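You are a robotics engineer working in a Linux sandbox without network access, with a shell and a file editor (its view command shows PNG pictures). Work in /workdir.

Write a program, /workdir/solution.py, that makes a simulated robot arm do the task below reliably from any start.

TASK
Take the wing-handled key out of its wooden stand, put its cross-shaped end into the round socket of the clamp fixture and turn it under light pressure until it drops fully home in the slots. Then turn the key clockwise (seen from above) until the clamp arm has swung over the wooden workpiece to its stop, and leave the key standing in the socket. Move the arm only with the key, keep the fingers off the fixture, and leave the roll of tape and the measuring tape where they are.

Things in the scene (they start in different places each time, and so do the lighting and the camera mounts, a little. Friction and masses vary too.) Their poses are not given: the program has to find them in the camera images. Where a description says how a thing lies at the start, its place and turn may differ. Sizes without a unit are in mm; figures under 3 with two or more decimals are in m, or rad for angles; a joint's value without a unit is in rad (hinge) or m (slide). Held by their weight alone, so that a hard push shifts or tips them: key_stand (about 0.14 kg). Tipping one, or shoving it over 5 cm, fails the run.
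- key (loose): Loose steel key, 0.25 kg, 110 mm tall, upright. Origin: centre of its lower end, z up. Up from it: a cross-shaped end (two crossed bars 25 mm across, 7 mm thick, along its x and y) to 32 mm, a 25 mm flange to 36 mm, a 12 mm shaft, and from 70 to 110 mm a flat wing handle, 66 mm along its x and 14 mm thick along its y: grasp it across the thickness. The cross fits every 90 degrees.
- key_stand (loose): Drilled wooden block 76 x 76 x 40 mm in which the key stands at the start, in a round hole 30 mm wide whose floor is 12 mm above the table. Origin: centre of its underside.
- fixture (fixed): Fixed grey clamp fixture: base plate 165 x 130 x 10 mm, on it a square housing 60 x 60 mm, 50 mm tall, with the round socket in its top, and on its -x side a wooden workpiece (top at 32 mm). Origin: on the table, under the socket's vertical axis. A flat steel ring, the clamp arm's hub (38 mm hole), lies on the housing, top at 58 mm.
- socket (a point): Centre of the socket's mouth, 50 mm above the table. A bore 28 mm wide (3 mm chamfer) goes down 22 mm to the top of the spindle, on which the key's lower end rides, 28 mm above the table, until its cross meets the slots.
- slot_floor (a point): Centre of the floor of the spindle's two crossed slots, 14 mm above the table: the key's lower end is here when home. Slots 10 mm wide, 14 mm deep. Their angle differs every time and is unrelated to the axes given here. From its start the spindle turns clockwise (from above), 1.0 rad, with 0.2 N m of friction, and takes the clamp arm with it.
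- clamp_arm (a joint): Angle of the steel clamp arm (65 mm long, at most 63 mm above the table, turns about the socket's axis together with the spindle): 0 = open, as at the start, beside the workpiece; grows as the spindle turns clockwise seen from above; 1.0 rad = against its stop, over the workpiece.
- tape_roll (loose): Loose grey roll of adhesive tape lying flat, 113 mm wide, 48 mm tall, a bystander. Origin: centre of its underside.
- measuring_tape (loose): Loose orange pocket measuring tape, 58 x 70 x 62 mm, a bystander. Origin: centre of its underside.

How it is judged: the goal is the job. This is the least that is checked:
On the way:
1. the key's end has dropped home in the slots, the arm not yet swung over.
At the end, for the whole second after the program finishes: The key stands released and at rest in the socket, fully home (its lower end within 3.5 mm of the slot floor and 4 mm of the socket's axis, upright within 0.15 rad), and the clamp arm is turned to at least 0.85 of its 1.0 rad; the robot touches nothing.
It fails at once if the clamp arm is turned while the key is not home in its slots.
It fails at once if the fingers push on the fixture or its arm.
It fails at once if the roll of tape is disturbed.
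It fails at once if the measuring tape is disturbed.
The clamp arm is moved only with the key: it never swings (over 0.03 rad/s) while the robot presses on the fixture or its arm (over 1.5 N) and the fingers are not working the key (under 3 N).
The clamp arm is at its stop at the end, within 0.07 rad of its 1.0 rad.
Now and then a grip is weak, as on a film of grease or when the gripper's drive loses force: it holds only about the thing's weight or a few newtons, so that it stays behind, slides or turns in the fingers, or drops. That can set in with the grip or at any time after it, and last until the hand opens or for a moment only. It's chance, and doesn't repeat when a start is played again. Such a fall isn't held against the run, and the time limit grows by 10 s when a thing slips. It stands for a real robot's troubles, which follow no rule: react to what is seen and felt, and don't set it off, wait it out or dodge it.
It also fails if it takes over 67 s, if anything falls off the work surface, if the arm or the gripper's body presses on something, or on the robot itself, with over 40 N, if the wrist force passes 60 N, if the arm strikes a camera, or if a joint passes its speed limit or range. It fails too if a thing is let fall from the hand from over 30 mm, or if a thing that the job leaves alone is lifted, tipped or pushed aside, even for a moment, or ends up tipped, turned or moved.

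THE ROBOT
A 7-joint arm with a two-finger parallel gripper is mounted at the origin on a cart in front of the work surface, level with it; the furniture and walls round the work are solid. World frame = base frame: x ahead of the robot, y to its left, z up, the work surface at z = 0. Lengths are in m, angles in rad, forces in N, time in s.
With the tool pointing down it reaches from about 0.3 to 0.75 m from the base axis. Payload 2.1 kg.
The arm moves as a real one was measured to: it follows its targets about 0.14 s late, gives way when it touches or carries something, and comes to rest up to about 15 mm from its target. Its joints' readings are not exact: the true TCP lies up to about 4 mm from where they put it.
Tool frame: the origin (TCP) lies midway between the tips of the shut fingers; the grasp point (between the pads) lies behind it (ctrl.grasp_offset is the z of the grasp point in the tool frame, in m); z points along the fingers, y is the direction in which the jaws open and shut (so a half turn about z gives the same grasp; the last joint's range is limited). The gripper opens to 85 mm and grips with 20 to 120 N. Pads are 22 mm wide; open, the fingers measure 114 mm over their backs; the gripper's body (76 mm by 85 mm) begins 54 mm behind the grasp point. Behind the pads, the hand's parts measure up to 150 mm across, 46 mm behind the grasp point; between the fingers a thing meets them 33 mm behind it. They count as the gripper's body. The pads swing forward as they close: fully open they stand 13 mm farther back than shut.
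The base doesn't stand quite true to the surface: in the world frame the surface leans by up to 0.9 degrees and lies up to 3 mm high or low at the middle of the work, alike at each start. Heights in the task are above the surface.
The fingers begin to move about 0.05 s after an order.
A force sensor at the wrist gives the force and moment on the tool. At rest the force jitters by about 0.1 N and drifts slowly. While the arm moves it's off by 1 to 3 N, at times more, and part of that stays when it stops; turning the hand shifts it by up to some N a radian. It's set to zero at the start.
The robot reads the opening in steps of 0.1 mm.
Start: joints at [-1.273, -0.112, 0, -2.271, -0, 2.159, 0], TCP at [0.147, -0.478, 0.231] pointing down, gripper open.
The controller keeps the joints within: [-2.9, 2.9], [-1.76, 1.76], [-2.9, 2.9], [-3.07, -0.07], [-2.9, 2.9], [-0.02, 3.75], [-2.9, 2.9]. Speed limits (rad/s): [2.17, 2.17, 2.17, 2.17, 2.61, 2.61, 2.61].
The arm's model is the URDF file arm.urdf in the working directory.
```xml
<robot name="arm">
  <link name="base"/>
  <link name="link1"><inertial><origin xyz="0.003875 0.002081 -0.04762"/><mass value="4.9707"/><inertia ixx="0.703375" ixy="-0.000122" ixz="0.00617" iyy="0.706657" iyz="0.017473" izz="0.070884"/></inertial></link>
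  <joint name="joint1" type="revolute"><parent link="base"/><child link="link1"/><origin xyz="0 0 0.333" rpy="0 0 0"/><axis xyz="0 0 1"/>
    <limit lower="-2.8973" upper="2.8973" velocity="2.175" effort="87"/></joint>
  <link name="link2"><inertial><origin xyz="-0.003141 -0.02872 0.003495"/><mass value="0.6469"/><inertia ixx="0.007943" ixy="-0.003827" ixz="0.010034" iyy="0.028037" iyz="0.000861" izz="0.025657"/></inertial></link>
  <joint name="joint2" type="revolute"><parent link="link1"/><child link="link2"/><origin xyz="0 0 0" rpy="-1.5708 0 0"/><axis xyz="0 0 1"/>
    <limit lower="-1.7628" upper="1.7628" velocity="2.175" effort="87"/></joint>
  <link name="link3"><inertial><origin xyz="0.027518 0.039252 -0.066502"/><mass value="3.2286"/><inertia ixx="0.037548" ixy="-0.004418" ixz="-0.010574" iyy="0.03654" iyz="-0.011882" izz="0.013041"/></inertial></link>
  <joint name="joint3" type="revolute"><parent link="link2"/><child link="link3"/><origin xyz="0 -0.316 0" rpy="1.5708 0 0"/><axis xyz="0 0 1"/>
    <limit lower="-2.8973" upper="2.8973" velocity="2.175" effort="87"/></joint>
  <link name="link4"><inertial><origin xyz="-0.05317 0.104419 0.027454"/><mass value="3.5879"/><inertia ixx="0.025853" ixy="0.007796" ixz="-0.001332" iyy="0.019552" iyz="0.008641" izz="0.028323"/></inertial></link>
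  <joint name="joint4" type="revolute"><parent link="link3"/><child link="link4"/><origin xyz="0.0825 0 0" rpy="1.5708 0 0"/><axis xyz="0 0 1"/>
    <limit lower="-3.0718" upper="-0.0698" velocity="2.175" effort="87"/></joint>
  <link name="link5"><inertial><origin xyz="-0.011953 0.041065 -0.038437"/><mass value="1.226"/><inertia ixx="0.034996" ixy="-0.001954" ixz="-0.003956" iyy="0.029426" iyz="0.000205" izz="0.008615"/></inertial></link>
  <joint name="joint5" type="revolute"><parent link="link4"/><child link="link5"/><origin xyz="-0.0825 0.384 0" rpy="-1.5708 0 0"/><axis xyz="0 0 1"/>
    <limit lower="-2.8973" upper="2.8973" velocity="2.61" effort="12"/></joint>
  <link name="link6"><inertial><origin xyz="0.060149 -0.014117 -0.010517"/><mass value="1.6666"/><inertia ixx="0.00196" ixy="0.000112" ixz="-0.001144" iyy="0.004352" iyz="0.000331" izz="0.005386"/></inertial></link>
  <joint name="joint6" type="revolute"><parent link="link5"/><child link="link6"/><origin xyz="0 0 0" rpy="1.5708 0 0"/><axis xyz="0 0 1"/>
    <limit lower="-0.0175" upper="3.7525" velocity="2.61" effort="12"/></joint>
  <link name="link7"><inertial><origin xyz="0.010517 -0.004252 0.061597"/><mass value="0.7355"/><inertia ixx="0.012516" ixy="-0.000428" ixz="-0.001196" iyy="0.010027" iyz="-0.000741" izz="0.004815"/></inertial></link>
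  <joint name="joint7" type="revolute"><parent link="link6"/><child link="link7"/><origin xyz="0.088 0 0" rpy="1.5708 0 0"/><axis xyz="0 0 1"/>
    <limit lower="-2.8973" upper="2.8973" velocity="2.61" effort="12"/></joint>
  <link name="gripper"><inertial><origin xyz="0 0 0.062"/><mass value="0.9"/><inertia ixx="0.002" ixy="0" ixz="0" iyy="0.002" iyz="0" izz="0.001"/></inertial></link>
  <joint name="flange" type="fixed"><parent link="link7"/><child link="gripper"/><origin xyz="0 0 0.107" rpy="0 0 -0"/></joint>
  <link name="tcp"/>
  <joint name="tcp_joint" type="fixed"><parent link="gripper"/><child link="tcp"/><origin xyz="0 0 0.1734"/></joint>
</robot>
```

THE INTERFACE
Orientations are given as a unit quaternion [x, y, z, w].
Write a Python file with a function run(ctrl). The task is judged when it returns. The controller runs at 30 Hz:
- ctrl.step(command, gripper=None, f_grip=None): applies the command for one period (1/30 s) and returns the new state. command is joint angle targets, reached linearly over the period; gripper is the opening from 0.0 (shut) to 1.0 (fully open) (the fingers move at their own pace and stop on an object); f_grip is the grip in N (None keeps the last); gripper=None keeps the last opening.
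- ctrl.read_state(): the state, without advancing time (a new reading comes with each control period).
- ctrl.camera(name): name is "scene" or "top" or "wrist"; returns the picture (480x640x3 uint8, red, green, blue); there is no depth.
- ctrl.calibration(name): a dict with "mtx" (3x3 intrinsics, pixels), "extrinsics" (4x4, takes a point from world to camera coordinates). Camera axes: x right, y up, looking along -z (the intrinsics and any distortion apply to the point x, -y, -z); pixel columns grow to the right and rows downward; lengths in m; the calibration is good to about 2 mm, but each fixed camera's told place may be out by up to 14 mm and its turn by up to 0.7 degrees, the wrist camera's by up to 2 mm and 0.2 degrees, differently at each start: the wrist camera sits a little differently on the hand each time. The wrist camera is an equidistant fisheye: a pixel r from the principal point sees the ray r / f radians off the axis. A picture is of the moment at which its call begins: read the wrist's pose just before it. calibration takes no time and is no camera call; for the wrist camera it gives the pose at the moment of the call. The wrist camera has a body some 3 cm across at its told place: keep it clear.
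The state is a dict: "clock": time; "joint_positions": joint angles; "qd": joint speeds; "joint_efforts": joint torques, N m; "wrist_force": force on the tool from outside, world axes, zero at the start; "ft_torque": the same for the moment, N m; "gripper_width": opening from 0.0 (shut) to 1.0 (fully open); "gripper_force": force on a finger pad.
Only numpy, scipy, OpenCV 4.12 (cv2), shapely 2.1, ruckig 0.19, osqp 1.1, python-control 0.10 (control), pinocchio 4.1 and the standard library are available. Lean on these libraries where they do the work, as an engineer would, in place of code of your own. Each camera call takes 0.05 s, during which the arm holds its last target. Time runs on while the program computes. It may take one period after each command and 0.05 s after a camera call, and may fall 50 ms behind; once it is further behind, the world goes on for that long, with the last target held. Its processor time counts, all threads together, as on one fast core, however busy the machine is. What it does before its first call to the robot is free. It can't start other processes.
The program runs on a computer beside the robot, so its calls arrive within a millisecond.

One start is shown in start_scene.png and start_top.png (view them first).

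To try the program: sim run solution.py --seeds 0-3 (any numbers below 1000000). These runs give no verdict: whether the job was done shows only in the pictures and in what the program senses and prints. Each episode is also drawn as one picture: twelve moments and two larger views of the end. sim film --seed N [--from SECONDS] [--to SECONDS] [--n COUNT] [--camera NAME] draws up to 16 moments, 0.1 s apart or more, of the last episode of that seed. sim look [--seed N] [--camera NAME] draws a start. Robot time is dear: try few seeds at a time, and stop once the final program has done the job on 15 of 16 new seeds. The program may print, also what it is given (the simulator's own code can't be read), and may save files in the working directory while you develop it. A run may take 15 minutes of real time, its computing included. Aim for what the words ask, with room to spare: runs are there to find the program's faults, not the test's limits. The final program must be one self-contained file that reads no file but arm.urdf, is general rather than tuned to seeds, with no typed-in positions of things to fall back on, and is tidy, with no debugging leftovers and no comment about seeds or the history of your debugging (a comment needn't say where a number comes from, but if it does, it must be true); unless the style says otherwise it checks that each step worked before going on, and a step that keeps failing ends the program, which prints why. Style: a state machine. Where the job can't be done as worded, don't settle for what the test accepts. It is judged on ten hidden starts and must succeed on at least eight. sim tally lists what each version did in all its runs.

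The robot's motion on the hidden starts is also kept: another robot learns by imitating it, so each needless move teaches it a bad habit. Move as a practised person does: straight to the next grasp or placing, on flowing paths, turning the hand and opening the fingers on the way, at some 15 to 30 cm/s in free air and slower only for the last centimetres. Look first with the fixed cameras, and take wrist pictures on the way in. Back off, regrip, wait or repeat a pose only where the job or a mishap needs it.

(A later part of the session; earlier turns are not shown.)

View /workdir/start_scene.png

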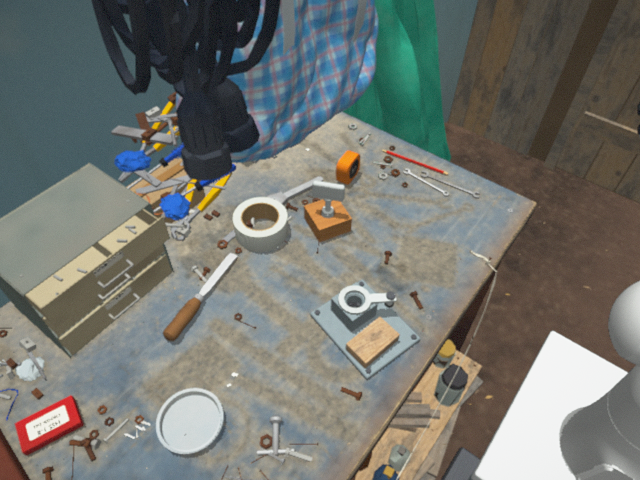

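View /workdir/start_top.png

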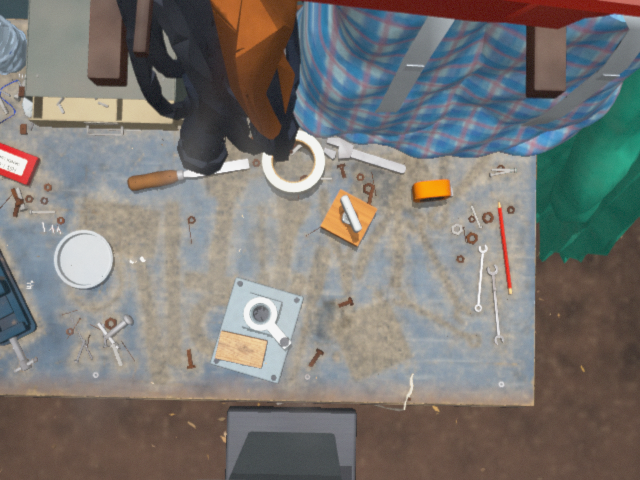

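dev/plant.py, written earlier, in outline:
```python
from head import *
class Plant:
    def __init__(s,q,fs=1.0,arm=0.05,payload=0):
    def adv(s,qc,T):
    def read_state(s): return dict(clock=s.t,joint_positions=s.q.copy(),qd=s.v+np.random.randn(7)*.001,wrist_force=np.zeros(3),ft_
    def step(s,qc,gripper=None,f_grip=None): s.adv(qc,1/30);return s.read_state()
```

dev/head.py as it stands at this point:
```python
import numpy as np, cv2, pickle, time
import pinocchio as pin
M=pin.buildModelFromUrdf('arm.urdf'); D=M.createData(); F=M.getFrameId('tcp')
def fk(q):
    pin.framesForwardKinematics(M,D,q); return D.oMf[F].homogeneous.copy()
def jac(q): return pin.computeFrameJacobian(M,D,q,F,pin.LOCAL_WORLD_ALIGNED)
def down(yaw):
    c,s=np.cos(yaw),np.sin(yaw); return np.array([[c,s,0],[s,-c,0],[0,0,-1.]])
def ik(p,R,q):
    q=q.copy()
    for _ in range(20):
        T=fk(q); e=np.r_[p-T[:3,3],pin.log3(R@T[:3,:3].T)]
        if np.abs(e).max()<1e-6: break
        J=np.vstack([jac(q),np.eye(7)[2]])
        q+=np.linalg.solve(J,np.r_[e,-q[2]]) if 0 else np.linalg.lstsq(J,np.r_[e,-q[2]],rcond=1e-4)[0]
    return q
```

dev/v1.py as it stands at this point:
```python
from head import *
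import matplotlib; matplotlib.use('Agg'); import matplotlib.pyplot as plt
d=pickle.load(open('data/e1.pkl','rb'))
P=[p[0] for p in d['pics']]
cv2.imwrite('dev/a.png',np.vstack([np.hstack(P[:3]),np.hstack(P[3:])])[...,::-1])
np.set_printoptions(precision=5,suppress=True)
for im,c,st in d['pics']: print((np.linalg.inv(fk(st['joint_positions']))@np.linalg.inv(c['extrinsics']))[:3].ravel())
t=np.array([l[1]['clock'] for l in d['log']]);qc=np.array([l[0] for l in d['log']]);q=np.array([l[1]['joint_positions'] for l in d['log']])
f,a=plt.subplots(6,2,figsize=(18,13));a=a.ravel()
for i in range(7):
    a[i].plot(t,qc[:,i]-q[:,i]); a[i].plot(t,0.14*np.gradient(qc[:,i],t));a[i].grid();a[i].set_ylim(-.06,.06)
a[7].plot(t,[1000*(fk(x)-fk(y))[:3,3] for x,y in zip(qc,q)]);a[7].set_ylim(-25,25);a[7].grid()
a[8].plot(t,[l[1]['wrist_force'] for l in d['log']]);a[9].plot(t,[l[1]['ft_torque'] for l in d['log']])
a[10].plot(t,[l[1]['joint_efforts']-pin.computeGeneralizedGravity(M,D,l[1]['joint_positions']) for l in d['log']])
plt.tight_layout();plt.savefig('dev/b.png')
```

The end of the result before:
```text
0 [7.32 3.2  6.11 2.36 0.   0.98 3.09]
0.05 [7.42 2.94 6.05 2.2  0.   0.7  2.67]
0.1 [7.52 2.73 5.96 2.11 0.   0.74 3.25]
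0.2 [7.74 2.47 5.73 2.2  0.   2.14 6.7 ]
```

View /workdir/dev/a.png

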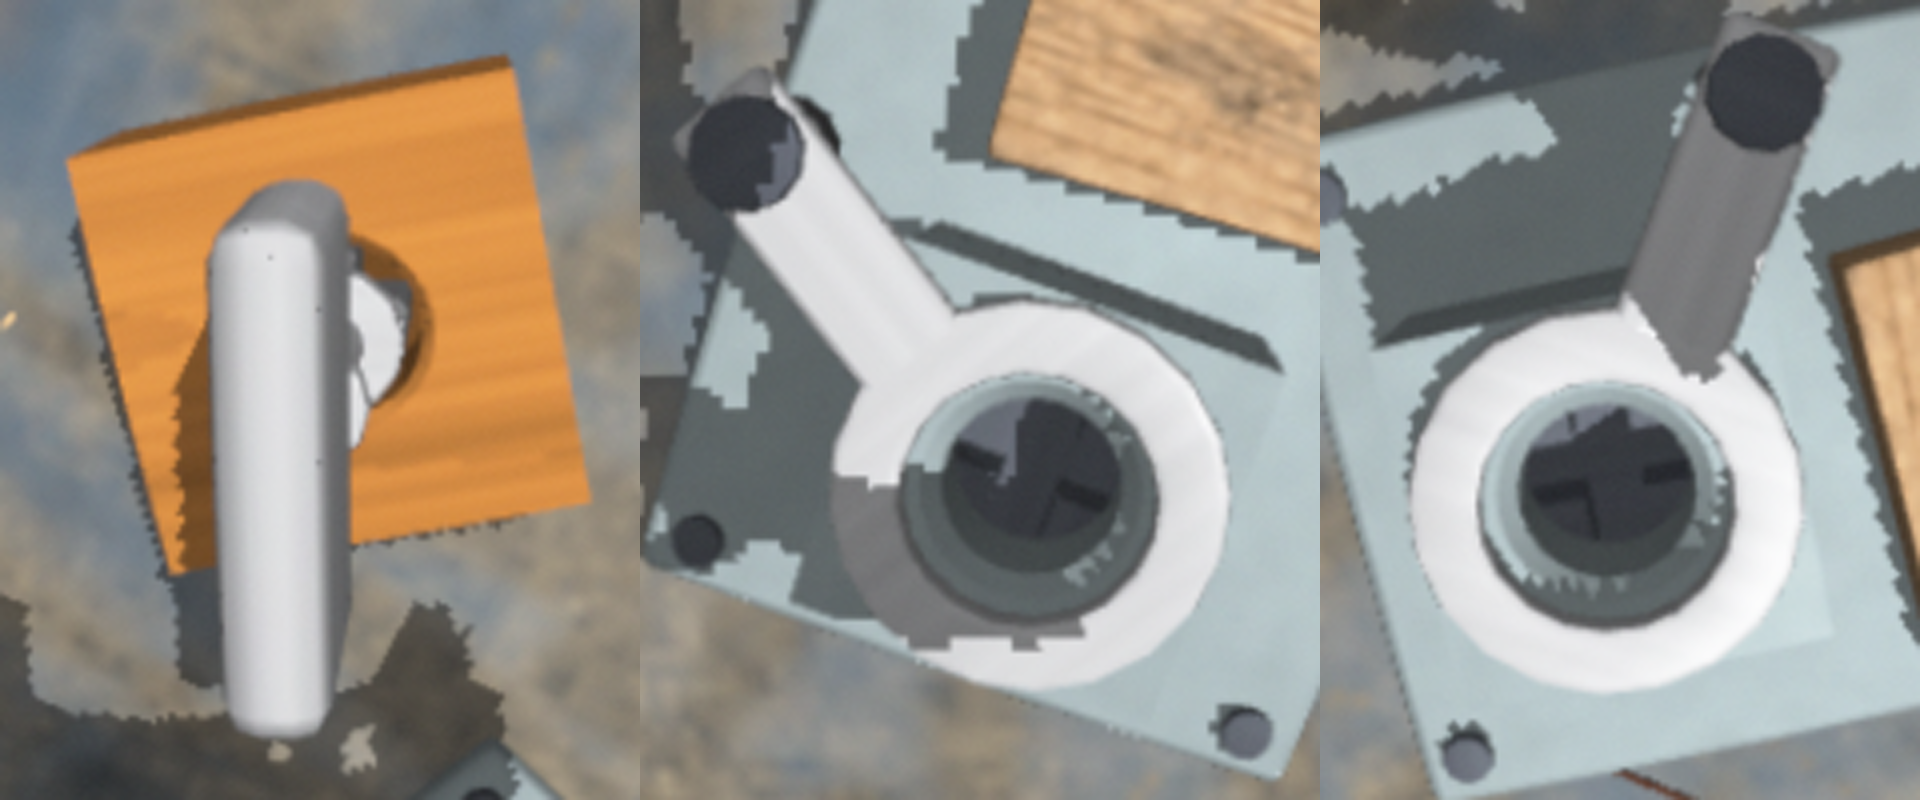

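```bash
cd /workdir; cat > dev/p_arm.py <<'E'
# ------------------------------------------------------------------ the arm

PERIOD = 1 / 30
SERVO_DELAY = 0.02
# The servo acts as a spring and damper in the joints plus one at the flange.
JOINT_K = np.array([40.0, 30, 50, 25, 35, 25, 10])
JOINT_D = np.array([4.0, 6, 5, 5, 3, 2, 1])
FLANGE_K = np.array([400.0, 400, 400, 15, 15, 15])
FLANGE_D = np.array([37.0, 37, 37, 2, 2, 2])
FRICTION = np.array([1.05, 1.45, 0.55, 0.93, 0.5, 0.36, 0.38])
FRICTION_BIAS = np.array([-0.15, -1.25, 0.25, 0.47, 0.0, 0.04, 0.0])
ROTOR_INERTIA = 0.05
JOINT_LOW = np.array([-2.85, -1.72, -2.85, -3.02, -2.85, 0.03, -2.85])
JOINT_HIGH = np.array([2.85, 1.72, 2.85, -0.12, 2.85, 3.70, 2.85])

X, Y, Z, YAW, PITCH, ROLL = range(6)
POINT_DOWN = np.diag([1.0, -1.0, -1.0])
UP = np.array([0.0, 0.0, 1.0])


def wrap(angle, period=2 * np.pi):
    return (angle + period / 2) % period - period / 2


def pose_matrix(pose):
    """4x4 matrix of a pose (x, y, z, yaw, pitch, roll)."""
    T = np.eye(4)
    T[:3, :3] = pin.rpy.rpyToMatrix(pose[ROLL], pose[PITCH], pose[YAW])
    T[:3, 3] = pose[:3]
    return T


def transform(T, points):
    return points @ T[:3, :3].T + T[:3, 3]


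class Stroke:
    """One smooth displacement of the hand's pose. Strokes add up, so overlapping ones make a flowing path."""

    def __init__(self, start, delta, speed, turn_speed, ramp, duration):
        self.start, self.delta = start, np.array(delta, float)
        span = max(np.linalg.norm(self.delta[:3]) / speed, np.linalg.norm(self.delta[3:]) / turn_speed, 1e-4)
        task = ruckig.InputParameter(1)
        task.current_position, task.target_position = [0.0], [span]
        task.max_velocity, task.max_acceleration, task.max_jerk = [1.0], [1.5 / ramp], [4.5 / ramp ** 2]
        self.profile = ruckig.Trajectory(1)
        ruckig.Ruckig(1).calculate(task, self.profile)
        self.span = span
        self.duration = max(self.profile.duration, duration)
        self.end = start + self.duration

    def done(self, t):
        """The share of the displacement that is made at time t."""
        share = min(max((t - self.start) / self.duration, 0.0), 1.0)
        return self.profile.at_time(share * self.profile.duration)[0][0] / self.span

    def time_of(self, share):
        return brentq(lambda t: self.done(t) - share, self.start, self.end) if 0 < share < 1 else \
            self.start if share <= 0 else self.end


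class Arm:
    """Makes a point of the hand follow a sum of strokes; angles of zero mean pointing down, jaws along y."""

    def __init__(self, ctrl):
        self.model = pin.buildModelFromUrdf("arm.urdf")
        self.data = self.model.createData()
        self.tcp_frame, self.flange_frame = self.model.getFrameId("tcp"), self.model.getFrameId("gripper")
        self.ctrl = ctrl
        self.state = ctrl.read_state()
        self.q_plan = self.state["joint_positions"].copy()
        self.point = np.zeros(3)
        hand = self.hand()
        self.base = np.r_[hand[:3, 3], np.arctan2(hand[1, 0], hand[0, 0]), 0.0, 0.0]
        self.strokes = []
        self.drift = np.zeros(6)
        self.trim = np.zeros(7)
        self.push = np.zeros(3)
        self.firm = 1.0
        self.yielding = False
        self.opening, self.grip = 1.0, None

    @property
    def now(self):
        return self.state["clock"]

    def hand(self, q=None):
        """Pose of the tool frame, by the joints' readings unless q is given."""
        pin.framesForwardKinematics(self.model, self.data, self.state["joint_positions"] if q is None else q)
        return self.data.oMf[self.tcp_frame].homogeneous.copy()

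    def jacobian(self, q, frame):
        return pin.computeFrameJacobian(self.model, self.data, q, frame, pin.LOCAL_WORLD_ALIGNED)

    def position(self):
        return transform(self.hand(), self.point)

    def yaw(self):
        hand, planned = self.hand(), self.planned(self.now)[YAW]
        return planned + wrap(np.arctan2(hand[1, 0], hand[0, 0]) - planned)

    def planned(self, t):
        return self.base + self.drift * (t - self.now) + sum(s.delta * s.done(t) for s in self.strokes)

    def goal(self):
        return self.base + sum(s.delta for s in self.strokes)

    def finish_time(self):
        return max([s.end for s in self.strokes], default=self.now)

    def add(self, delta, start=None, speed=0.28, turn_speed=1.4, ramp=0.55, duration=0.0):
        start = max(self.now + PERIOD, start or 0.0)
        self.strokes.append(Stroke(start, delta, speed, turn_speed, ramp, duration))
        return self.strokes[-1]

    def add_to(self, axes, values, **timing):
        """Add the stroke after which the given coordinates of the goal have the given values."""
        delta = np.zeros(6)
        delta[axes] = np.asarray(values) - self.goal()[axes]
        return self.add(delta, **timing)

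    def halt(self):
        """Drop what is left of the plan, but keep its present velocity as a drift."""
        self.base, self.drift = self.planned(self.now), (self.planned(self.now + PERIOD) - self.planned(self.now)) / PERIOD
        self.strokes = []

    def steer_point(self, point):
        """From now on the plan is for this point (tool frame); the hand does not move for it."""
        self.base[:3] += pose_matrix(self.planned(self.now))[:3, :3] @ POINT_DOWN @ (point - self.point)
        self.point = np.array(point, float)

    def solve(self, pose, q, rounds=3):
        """Joint angles near q for a pose, with the third joint at zero."""
        R = pose_matrix(pose)[:3, :3] @ POINT_DOWN
        tcp = pose[:3] - R @ self.point
        for _ in range(rounds):
            T = self.hand(q)
            J = np.vstack([self.jacobian(q, self.tcp_frame), np.eye(7)[2]])
            error = np.r_[tcp - T[:3, 3], pin.log3(R @ T[:3, :3].T), -q[2]]
            q = np.clip(q + np.linalg.solve(J.T @ J + 1e-5 * np.eye(7), J.T @ error), JOINT_LOW, JOINT_HIGH)
        return q

    def step(self, extra_lead=0.0):
        """Send one period's target: the plan, plus the offset at which the servo's spring gives the torque needed."""
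        q = self.state["joint_positions"]
        self.q_plan = self.solve(self.planned(self.now), self.q_plan)
        t = self.now + PERIOD + SERVO_DELAY + extra_lead
        before, ahead, after = (self.solve(self.planned(t + dt), self.q_plan) for dt in (-0.04, 0.0, 0.04))
        velocity, acceleration = (after - before) / 0.08, (after - 2 * ahead + before) / 0.04 ** 2

        J = self.jacobian(q, self.flange_frame)
        stiffness = np.diag(JOINT_K) + J.T @ (FLANGE_K[:, None] * J)
        damping = np.diag(JOINT_D) + J.T @ (FLANGE_D[:, None] * J)
        torque = (pin.rnea(self.model, self.data, ahead, velocity, acceleration)
                  - pin.computeGeneralizedGravity(self.model, self.data, ahead)
                  + ROTOR_INERTIA * acceleration + damping @ velocity + FRICTION_BIAS
                  + self.jacobian(q, self.tcp_frame)[:3].T @ self.push)
        error = self.q_plan - q
        if not self.yielding:
            self.trim = np.clip(self.trim + KI * PERIOD * stiffness @ error, -1.5 * FRICTION, 1.5 * FRICTION)
            torque += KP * stiffness @ error + KD * damping @ ((self.solve(self.planned(self.now + 0.02), self.q_plan) - self.solve(self.planned(self.now - 0.02), self.q_plan)) / 0.04 - self.state["qd"])
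        torque += self.trim + FC * FRICTION * np.tanh((velocity + (0 if self.yielding else LAM) * error) / V0)

        target = np.clip(ahead + np.linalg.solve(stiffness, torque), JOINT_LOW, JOINT_HIGH)
        self.take(self.ctrl.step(target, gripper=self.opening, f_grip=self.grip))

    def take(self, state):
        self.base = self.base + self.drift * (state["clock"] - self.now)
        self.state = state
        for stroke in [s for s in self.strokes if s.end < self.now - 0.1]:
            self.base += stroke.delta
            self.strokes.remove(stroke)
E
cat > dev/t_arm.py <<'E'
import numpy as np, pinocchio as pin, ruckig, time, sys
from scipy.optimize import brentq
from plant import Plant
import matplotlib; matplotlib.use('Agg'); import matplotlib.pyplot as plt
exec(open('dev/p_arm.py').read())
def trial(fs,db):
    p=Plant(np.array([-1.273,-0.112,0,-2.271,0,2.159,0]),fs=fs); p.b=p.b+db*np.array([.2,.4,.1,-.3,0,.05,.03]); a=Arm(p);L=[]
    def go(until,pics=()):
        pics=list(pics)
        while a.now<until:
            if pics and a.now>pics[0]:
                pics.pop(0);a.step(0.025);p.camera(0);a.take(p.read_state())
            else:a.step()
            Tp=a.hand(a.solve(a.planned(a.now),a.q_plan)); k=np.array([0,0,.07])
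            L.append(np.r_[a.now,1e3*(transform(a.hand(),k)-transform(Tp,k)),100*(a.yaw()-a.planned(a.now)[3]),p.v])
    s=a.add_to([0,1,2,3],[.55,-.1,.17,.5]); d=a.add_to([2],[.083],start=s.end-.45,speed=.15)
    go(s.end,[s.end-.8,s.end-.4]);a.add([.003,-.003,0,0,0,0],duration=.4);go(d.end+.3); i1=len(L)-8
    u=a.add_to([2],[.17],speed=.2);s=a.add_to([0,1,3],[.47,.15,0],start=u.time_of(.5));d=a.add_to([2],[.125],start=s.end-.4,speed=.1)
    go(s.end,[s.end-.8,s.end-.4]);a.add([-.002,-.002,0,0,0,0],duration=.4);go(d.end+1);i2=len(L)-30
    L=np.array(L);return L,np.linalg.norm(L[i1,1:4]),np.linalg.norm(L[i2,1:4])
if __name__=='__main__':
  f,ax=plt.subplots(6,3,figsize=(18,14))
  for r,(KP,KI,KD,FC,LAM,V0) in enumerate([(0,0,0,.9,0,.01),(1,3,0,.85,4,.01),(1,3,.5,.85,4,.01),(2,6,.7,.85,4,.01),(1,3,.5,.85,8,.01),(1.5,5,.5,.7,4,.02)]):
    for c,(fs,db) in enumerate([(1,0),(.7,1),(1.3,-1)]):
        t=time.time();L,e1,e2=trial(fs,db);print(r,c,'%.2f %.2f'%(e1,e2),L[-1,0],time.time()-t)
        ax[r,c].plot(L[:,0],L[:,1:5]);ax[r,c].set_ylim(-5,5);ax[r,c].grid()
  plt.tight_layout();plt.savefig('dev/b.png')
E
python3 dev/t_arm.py
```

View /workdir/dev/b.png

```text
0 0 1.16 1.18 7.233333333333042 0.6162919998168945
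0 1 1.54 0.94 7.233333333333042 0.6346673965454102
0 2 2.16 1.08 7.233333333333042 0.6084029674530029
1 0 0.67 0.75 7.233333333333042 0.6072964668273926
1 1 0.38 0.32 7.233333333333042 0.6144635677337646
1 2 0.92 1.14 7.233333333333042 0.6256136894226074
2 0 0.70 0.82 7.233333333333042 0.621363639831543
2 1 0.49 0.30 7.233333333333042 0.6334412097930908
2 2 1.14 1.00 7.233333333333042 0.6229298114776611
3 0 0.23 0.31 7.233333333333042 0.6048755645751953
3 1 0.32 0.44 7.233333333333042 0.6201248168945312
3 2 0.42 0.71 7.233333333333042 0.6218180656433105
4 0 0.45 0.58 7.233333333333042 0.618452787399292
4 1 0.46 0.33 7.233333333333042 0.6330788135528564
4 2 0.78 1.03 7.233333333333042 0.636131763458252
5 0 0.71 0.94 7.233333333333042 0.6197006702423096
5 1 0.33 0.56 7.233333333333042 0.7328641414642334
5 2 0.85 1.19 7.233333333333042 0.6226637363433838
```

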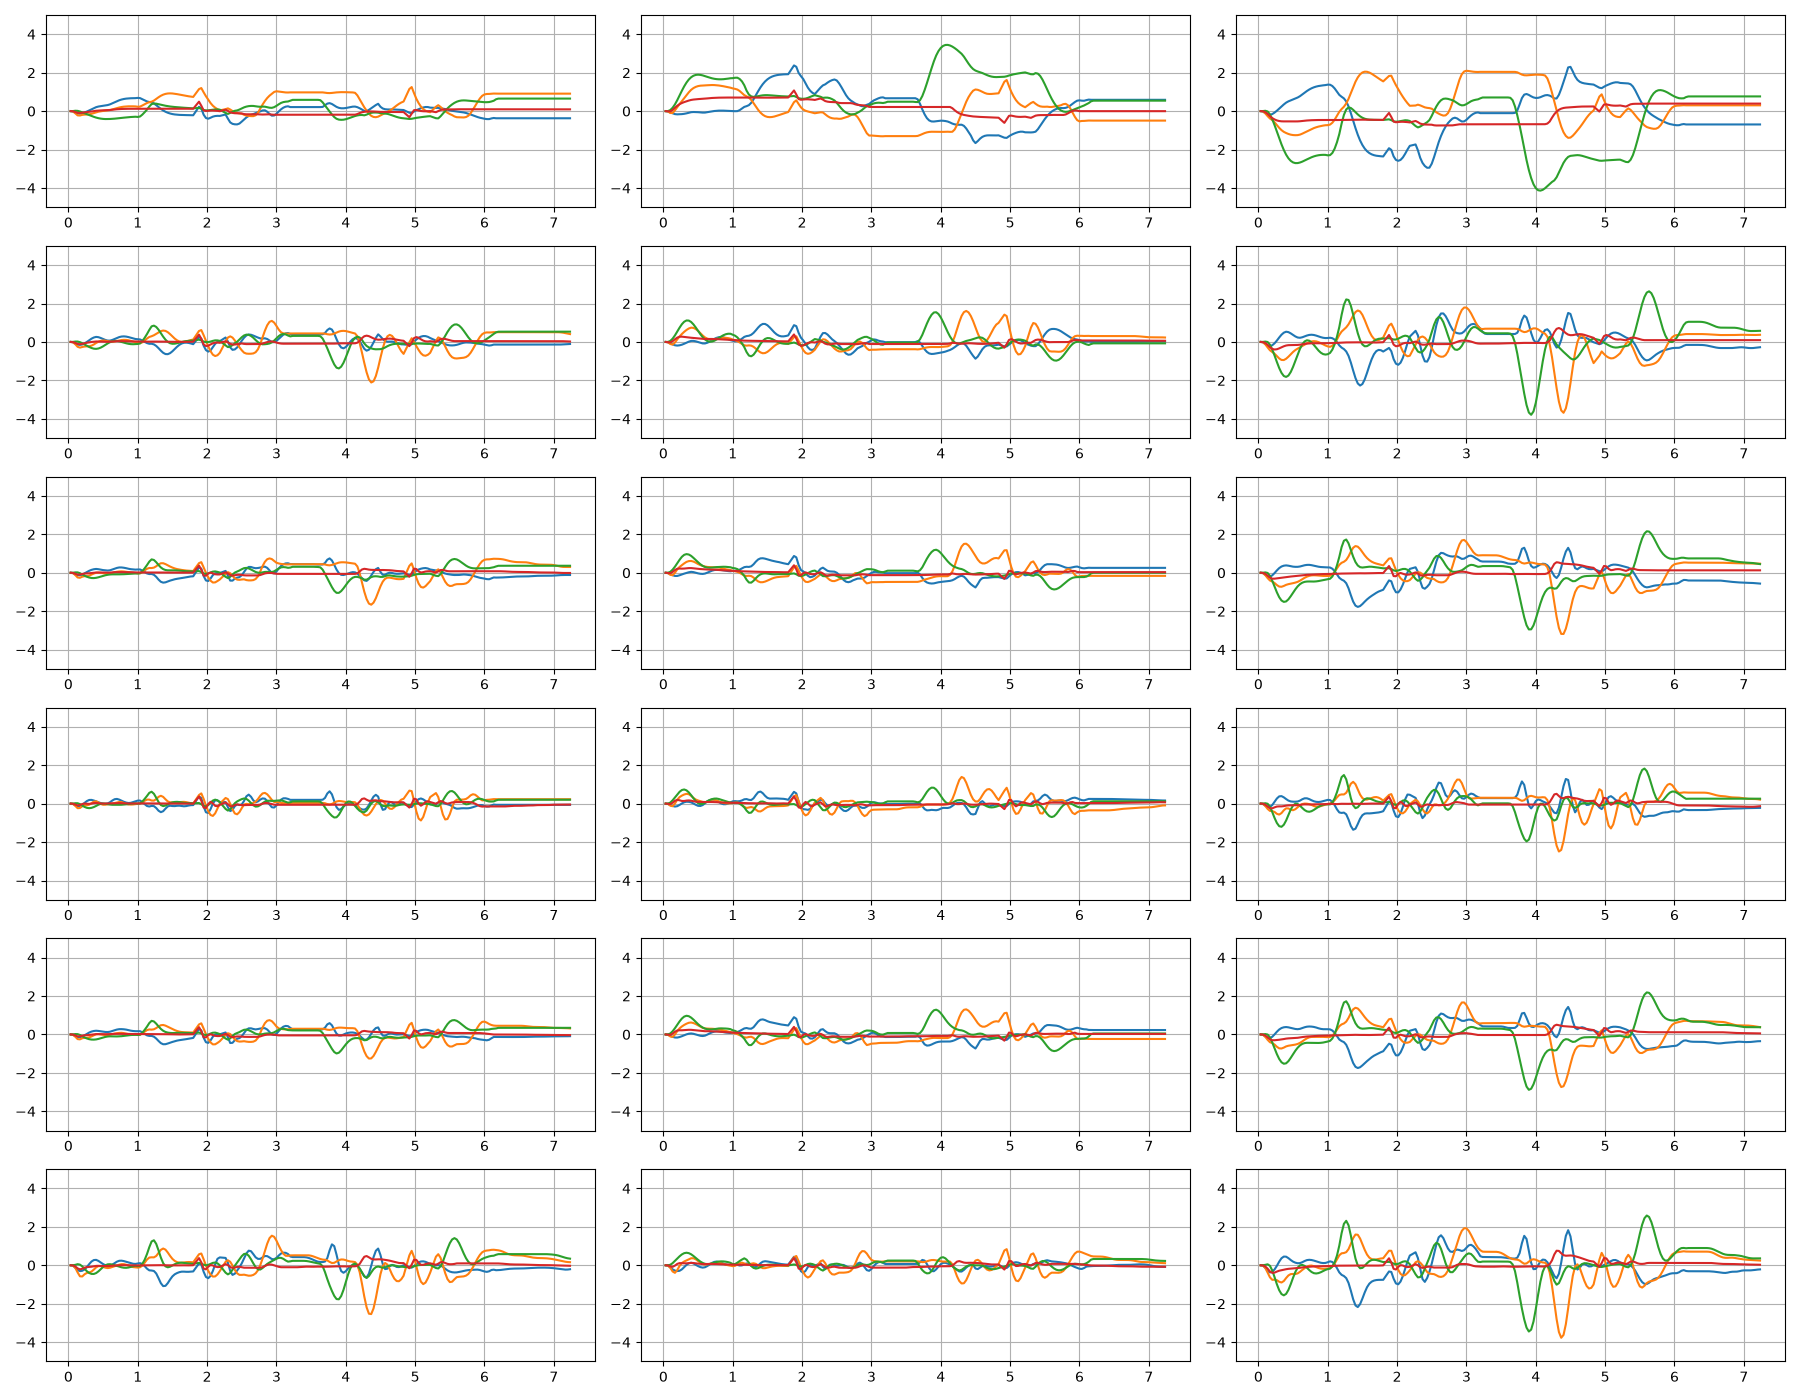

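```bash
cd /workdir; cat > dev/p_view.py <<'E'
# ------------------------------------------------------------------ pictures

class View:
    """A picture with its camera; `hand` is the tool's pose when it is a wrist picture."""

    def __init__(self, image, calibration, hand=None):
        self.image, self.hand = image, hand
        self.mtx, self.extrinsics = np.asarray(calibration["mtx"]), np.asarray(calibration["extrinsics"])
        self.eye = np.linalg.inv(self.extrinsics)[:3, 3]

    def project(self, points):
        p = transform(self.extrinsics, points) * [1, -1, -1]
        if self.hand is None:
            rays = p[..., :2] / p[..., 2:]
        else:
            r = np.hypot(p[..., :1], p[..., 1:2]) + 1e-12
            rays = p[..., :2] * np.arctan2(r, p[..., 2:]) / r
        return rays * np.diag(self.mtx)[:2] + self.mtx[:2, 2]

    def sample(self, pixels):
        return cv2.remap(self.image, pixels.astype(np.float32), None, cv2.INTER_LINEAR,
                         borderMode=cv2.BORDER_REPLICATE).astype(np.float32)

    def plan(self, centre, half, cell):
        """The picture as seen from straight above on the level of `centre`, and each cell's place."""
        nx, ny = np.round(np.broadcast_to(half, 2) / cell).astype(int)
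        grid = np.stack([*np.mgrid[-nx:nx + 1, -ny:ny + 1] * cell, np.zeros((2 * nx + 1, 2 * ny + 1))], -1) + centre
        return self.sample(self.project(grid)), grid


def behind_box(points, eye, T, low, high):
    """Which points the box low..high (in frame T) hides from the eye."""
    inverse = np.linalg.inv(T)
    origin = transform(inverse, eye)
    rays = transform(inverse, points) - origin + 1e-12
    a, b = (np.asarray(low) - origin) / rays, (np.asarray(high) - origin) / rays
    enter, leave = np.minimum(a, b).max(-1), np.maximum(a, b).min(-1)
    return (enter < leave) & (enter < 0.99) & (leave > 0)


# An outline is an array of rows: point, outward normal, kind of edge.
ANY, BRIGHT, DARK, WOOD, STEEL = range(5)


def outline(points, normals, kind):
    return np.c_[points, np.broadcast_to(normals, points.shape), np.full(len(points), kind)]


def circle(centre, radius, count, kind, span=(0.0, 2 * np.pi)):
    angles = np.linspace(*span, count, endpoint=False)
    normals = np.c_[np.cos(angles), np.sin(angles), np.zeros(count)]
    return outline(np.asarray(centre) + radius * normals, normals, kind)


def segment(a, b, normal, count, kind):
    return outline(np.linspace(a, b, count), normal, kind)


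def rounded_box_outline(eye, centre, half, radius, kind, spacing=0.002):
    """The straight stretches of the silhouette of a box with rounded edges."""
    parts, core = [], np.asarray(half) - radius
    for axis in range(3):
        across = [(axis + 1) % 3, (axis + 2) % 3]
        for signs in ((1, 1), (1, -1), (-1, 1), (-1, -1)):
            middle = np.array(centre, float)
            middle[across] += signs * core[across]
            u, v = (eye - middle)[across]
            for side in (-1, 1):
                angle = np.arctan2(v, u) + side * np.arccos(min(radius / np.hypot(u, v), 1.0))
                normal = np.zeros(3)
                normal[across] = np.cos(angle), np.sin(angle)
                if np.all(normal[across] * signs >= 0):
                    reach = np.eye(3)[axis] * core[axis]
                    on_edge = middle + radius * normal
                    parts.append(segment(on_edge - reach, on_edge + reach, normal,
                                         max(int(2 * core[axis] / spacing), 4), kind))
    return np.vstack(parts)


def edge_strength(profiles, kinds):
    """How well each place along each colour profile (running outward) shows an edge of its kind, 0 to 1."""
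    logs = np.log(profiles + 12)
    change = logs[:, 2:] - logs[:, :-2]
    fall = -change.mean(-1)
    warming = change[..., 0] - change[..., 2]
    anyway = np.linalg.norm(change, axis=-1) / np.sqrt(3)
    options = [anyway, fall, -fall, -warming, 0.5 * anyway + np.abs(warming)]
    strength = np.maximum(np.choose(kinds[:, None], options), 0)
    return strength / (strength + 0.12)


def fit_outline(view, shape, place, guess, spread, hidden=None):
    """Fit the parameters of place(parameters) -> 4x4, with the prior guess +- spread, so that
    shape(eye) lies on the picture's edges. Returns the parameters, the share of the outline
    that found an edge, and the parameters' standard errors."""
    guess, spread = np.array(guess, float), np.array(spread, float)
    values = guess.copy()
    for stage, tolerance in enumerate((None, 2.0, 1.2, 0.8)):
        T = place(values)
        rows = shape(transform(np.linalg.inv(T), view.eye))
        points = transform(T, rows[:, :3])
        pixels = view.project(points)
        seen = np.all((pixels > 4) & (pixels < (635, 475)), 1)
        if hidden:
            seen &= ~hidden(points)
        if seen.sum() < 15:
            return guess, 0.0, spread
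        rows, points, pixels = rows[seen], points[seen], pixels[seen]
        normals = view.project(points + 1e-4 * rows[:, 3:6] @ T[:3, :3].T) - pixels
        normals /= np.linalg.norm(normals, axis=1, keepdims=True)
        shifts = np.stack([((view.project(transform(place(values + 0.01 * step), rows[:, :3])) - pixels) * normals).sum(1)
                           for step in np.diag(spread)], 1) * 100

        reach = int(np.clip(2.2 * np.linalg.norm(shifts, axis=1).max(), 4, 45)) if stage == 0 else 5
        offsets = np.arange(-reach - 1, reach + 2)
        profiles = view.sample(pixels[:, None] + offsets[:, None] * normals[:, None])
        strength, offsets = edge_strength(profiles, rows[:, 6].astype(int)), offsets[1:-1]
        index = np.arange(len(rows))

        if stage == 0:
            trials = SEARCH[:, :len(guess)]
            cells = np.clip(np.rint(trials @ shifts.T).astype(int) + reach, 0, 2 * reach)
            scores = maximum_filter1d(strength, 3)[index, cells].mean(1) - 0.004 * (trials ** 2).sum(1)
            values = values + trials[scores.argmax()] * spread
            continue

        peak = np.clip((strength * np.exp(-0.5 * (offsets / (1.5 * tolerance)) ** 2)).argmax(1), 1, 2 * reach - 1)
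        raw = strength / (1 - strength)
        left, top, right = raw[index, peak - 1], raw[index, peak], raw[index, peak + 1]
        found = offsets[peak] + np.clip(0.5 * (right - left) / np.maximum(2 * top - left - right, 1e-6), -1, 1)
        move = np.zeros(len(guess))
        for _ in range(4):
            misses = found - shifts @ move
            weights = strength[index, peak] / (1 + (misses / tolerance) ** 2) ** 2
            information = shifts.T @ (weights[:, None] * shifts) + np.eye(len(guess))
            move = np.linalg.solve(information, shifts.T @ (weights * found) - (values - guess) / spread)
        values = values + move * spread
    support = np.mean((np.abs(misses) < 1.0) & (strength[index, peak] > 0.3))
    global DBG; DBG=(pixels,normals,found,misses,strength[index,peak])
    return values, support, spread * np.sqrt(np.diag(np.linalg.inv(information)))


SEARCH = norm.ppf(qmc.Halton(6, scramble=False).random(2001)[1:]).astype(np.float32)
E
cat > dev/vh.py <<'E'
import numpy as np, pinocchio as pin, ruckig, time, sys, cv2, pickle, glob
from scipy.optimize import brentq
from scipy.ndimage import maximum_filter1d
from scipy.stats import norm,qmc
from head import fk
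np.set_printoptions(precision=4,suppress=True,linewidth=170)
exec(open('dev/p_arm.py').read());exec(open('dev/p_view.py').read())
def draw(im,dbg,sc=4,half=100):
    px,n,f,m,s=dbg; c=np.clip(px.mean(0).round().astype(int),half,(640-half,480-half))
    o=c-half; a=cv2.resize(im[o[1]:o[1]+2*half,o[0]:o[0]+2*half],None,fx=sc,fy=sc,interpolation=cv2.INTER_CUBIC)
    for p,mm,ss in zip(px,m,s):
        cv2.circle(a,tuple(((p-o+.5)*sc-.5).round().astype(int)),1,(0,255,0) if abs(mm)<1 and ss>.3 else (255,0,0),-1)
    return a[...,::-1]
def dbg(): return DBG
E
cat > dev/t_v.py <<'E'
from vh import *
d=pickle.load(open('data/e1.pkl','rb'))
V=[View(im,c,fk(st['joint_positions'])) for im,c,st in d['pics']]
out=[]
for r in (0.003,0.004,0.005,0.006):
  for v in V[:3]:
    sh=lambda eye:rounded_box_outline(eye,(0,0,.09),(.033,.007,.02),r,STEEL)
    t=time.time()
    x,s,e=fit_outline(v,sh,lambda p:pose_matrix(np.r_[p,0,0]),[*d['k'][2][:2],0.012,d['k'][1]],[.008,.008,.004,.06])
    print(r,x,s,e,time.time()-t,np.median(np.abs(dbg()[3])))
    if r==0.005: out.append(draw(v.image,dbg(),3))
for v in V[:3]:
    def st(eye):
        return np.vstack([segment(np.array([.038*c-.035*s,.038*s+.035*c,.04]),np.array([.038*c+.035*s,.038*s-.035*c,.04]),[c,s,0],20,ANY) for c,s in((1,0),(0,1),(-1,0),(0,-1))])
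    best=max([(*fit_outline(v,st,lambda p:pose_matrix(np.r_[p,0,0]),[*x[:2],0,a],[.003,.003,.004,.1]),dbg()) for a in np.arange(0,1.57,.2)],key=lambda r:r[1]);print('stand',best[:3])
for ro in (.029,.030,.0295):
  for v in V[3:]:
    sh=lambda eye:np.vstack([circle((0,0,.058),ro,60,BRIGHT),circle((0,0,.058),.019,50,DARK)])
    x,s,e=fit_outline(v,sh,lambda p:pose_matrix(np.r_[p,0,0,0]),[*d['h'][:2],0],[.008,.008,.004])
    f=dbg()[3];print(ro,x,s,e,np.median(f[:60]),np.median(f[60:]))
    if ro==.029: out.append(draw(v.image,dbg(),3))
cv2.imwrite('dev/a.png',np.vstack([np.hstack(out[:3]),np.hstack(out[3:])]))
o=[]
for v in V[4:]:
    a,g=v.plan(x+[0,0,.058],.08,.0002); a=a.astype('u1').copy()
    for k in range(0,801,50): a[k,::5]=(255,0,0);a[::5,k]=(255,0,0)
    o.append(a[...,::-1])
cv2.imwrite('dev/b.png',np.hstack(o))
E
python3 dev/t_v.py
```

View /workdir/dev/a.png

View /workdir/dev/b.png

```text
0.003 [0.4258 0.0658 0.0087 2.0141] 0.8823529411764706 [0.0002 0.0005 0.0025 0.0062] 0.008879899978637695 0.24280963504538855
0.003 [0.4274 0.0617 0.0073 2.0249] 0.5392156862745098 [0.0003 0.0007 0.0024 0.0074] 0.007205963134765625 0.6448407341462781
0.003 [0.4295 0.0581 0.0093 2.0333] 0.45098039215686275 [0.0002 0.0007 0.0017 0.0065] 0.006949424743652344 0.7359330206802275
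0.004 [0.4256 0.0663 0.0096 2.0136] 0.9081632653061225 [0.0002 0.0005 0.0025 0.0061] 0.006475687026977539 0.16356096855361066
0.004 [0.4271 0.0624 0.0092 2.0157] 0.6530612244897959 [0.0002 0.0008 0.0018 0.0066] 0.006028890609741211 0.5310126646096517
0.004 [0.4273 0.0617 0.0089 2.0174] 0.5510204081632653 [0.0002 0.0006 0.0013 0.0065] 0.0066606998443603516 0.25725928808592025
0.005 [0.4253 0.0669 0.0093 2.0173] 0.9468085106382979 [0.0001 0.0004 0.0019 0.006 ] 0.00682830810546875 0.11573207961614201
0.005 [0.4253 0.0665 0.01   2.0215] 0.9361702127659575 [0.0001 0.0004 0.0013 0.0051] 0.007681131362915039 0.13741030387125786
0.005 [0.4254 0.0666 0.012  2.0192] 0.9148936170212766 [0.0001 0.0003 0.0009 0.0047] 0.00694727897644043 0.16406585994393136
0.006 [0.4251 0.0674 0.0106 2.0197] 0.9666666666666667 [0.0001 0.0004 0.0018 0.0063] 0.006449460983276367 0.09498852392679416
0.006 [0.4252 0.0671 0.0119 2.025 ] 0.9222222222222223 [0.0001 0.0004 0.0013 0.0052] 0.005919933319091797 0.14725123351581765
0.006 [0.4253 0.0672 0.0135 2.0243] 0.9222222222222223 [0.0001 0.0003 0.0009 0.0048] 0.005682468414306641 0.17002129460516516
stand (array([0.4247, 0.0674, 0.0027, 0.654 ]), np.float64(0.95), array([0.0002, 0.0003, 0.001 , 0.0057]))
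stand (array([0.4249, 0.067 , 0.0023, 0.6548]), np.float64(0.925), array([0.0001, 0.0002, 0.0007, 0.0049]))
stand (array([0.425 , 0.0668, 0.0021, 0.6546]), np.float64(0.925), array([0.0001, 0.0002, 0.0006, 0.0045]))
0.029 [ 0.579  -0.1053  0.0047] 0.8909090909090909 [0.0002 0.0001 0.001 ] -0.012152851394921988 0.13067598196456226
0.029 [ 0.5791 -0.1055  0.0044] 0.8818181818181818 [0.0002 0.0001 0.0007] 0.015138601667107836 0.07459517385701206
0.029 [ 0.5779 -0.1044  0.0037] 0.9090909090909091 [0.0002 0.0002 0.0007] -0.05953752713889003 0.13274582595627585
0.03 [ 0.5808 -0.1057 -0.0012] 0.6363636363636364 [0.0003 0.0002 0.0012] -0.2557132044611359 0.9553087646028273
0.03 [ 0.5809 -0.106  -0.0011] 0.6181818181818182 [0.0002 0.0002 0.0008] -0.1811682091097761 0.7535673467784667
0.03 [ 0.5792 -0.1031 -0.0021] 0.6454545454545455 [0.0002 0.0002 0.0009] -0.43205890775645295 0.8851225856885292
0.0295 [ 0.5798 -0.1055  0.0017] 0.7727272727272727 [0.0003 0.0002 0.0011] -0.1774329501612188 0.5023502833496442
0.0295 [ 0.5799 -0.1057  0.0019] 0.8272727272727273 [0.0002 0.0001 0.0007] -0.11835456562270111 0.43211546937997886
0.0295 [ 0.5784 -0.1038  0.0009] 0.7545454545454545 [0.0002 0.0002 0.0008] -0.2342833901323746 0.5879008580245837
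```

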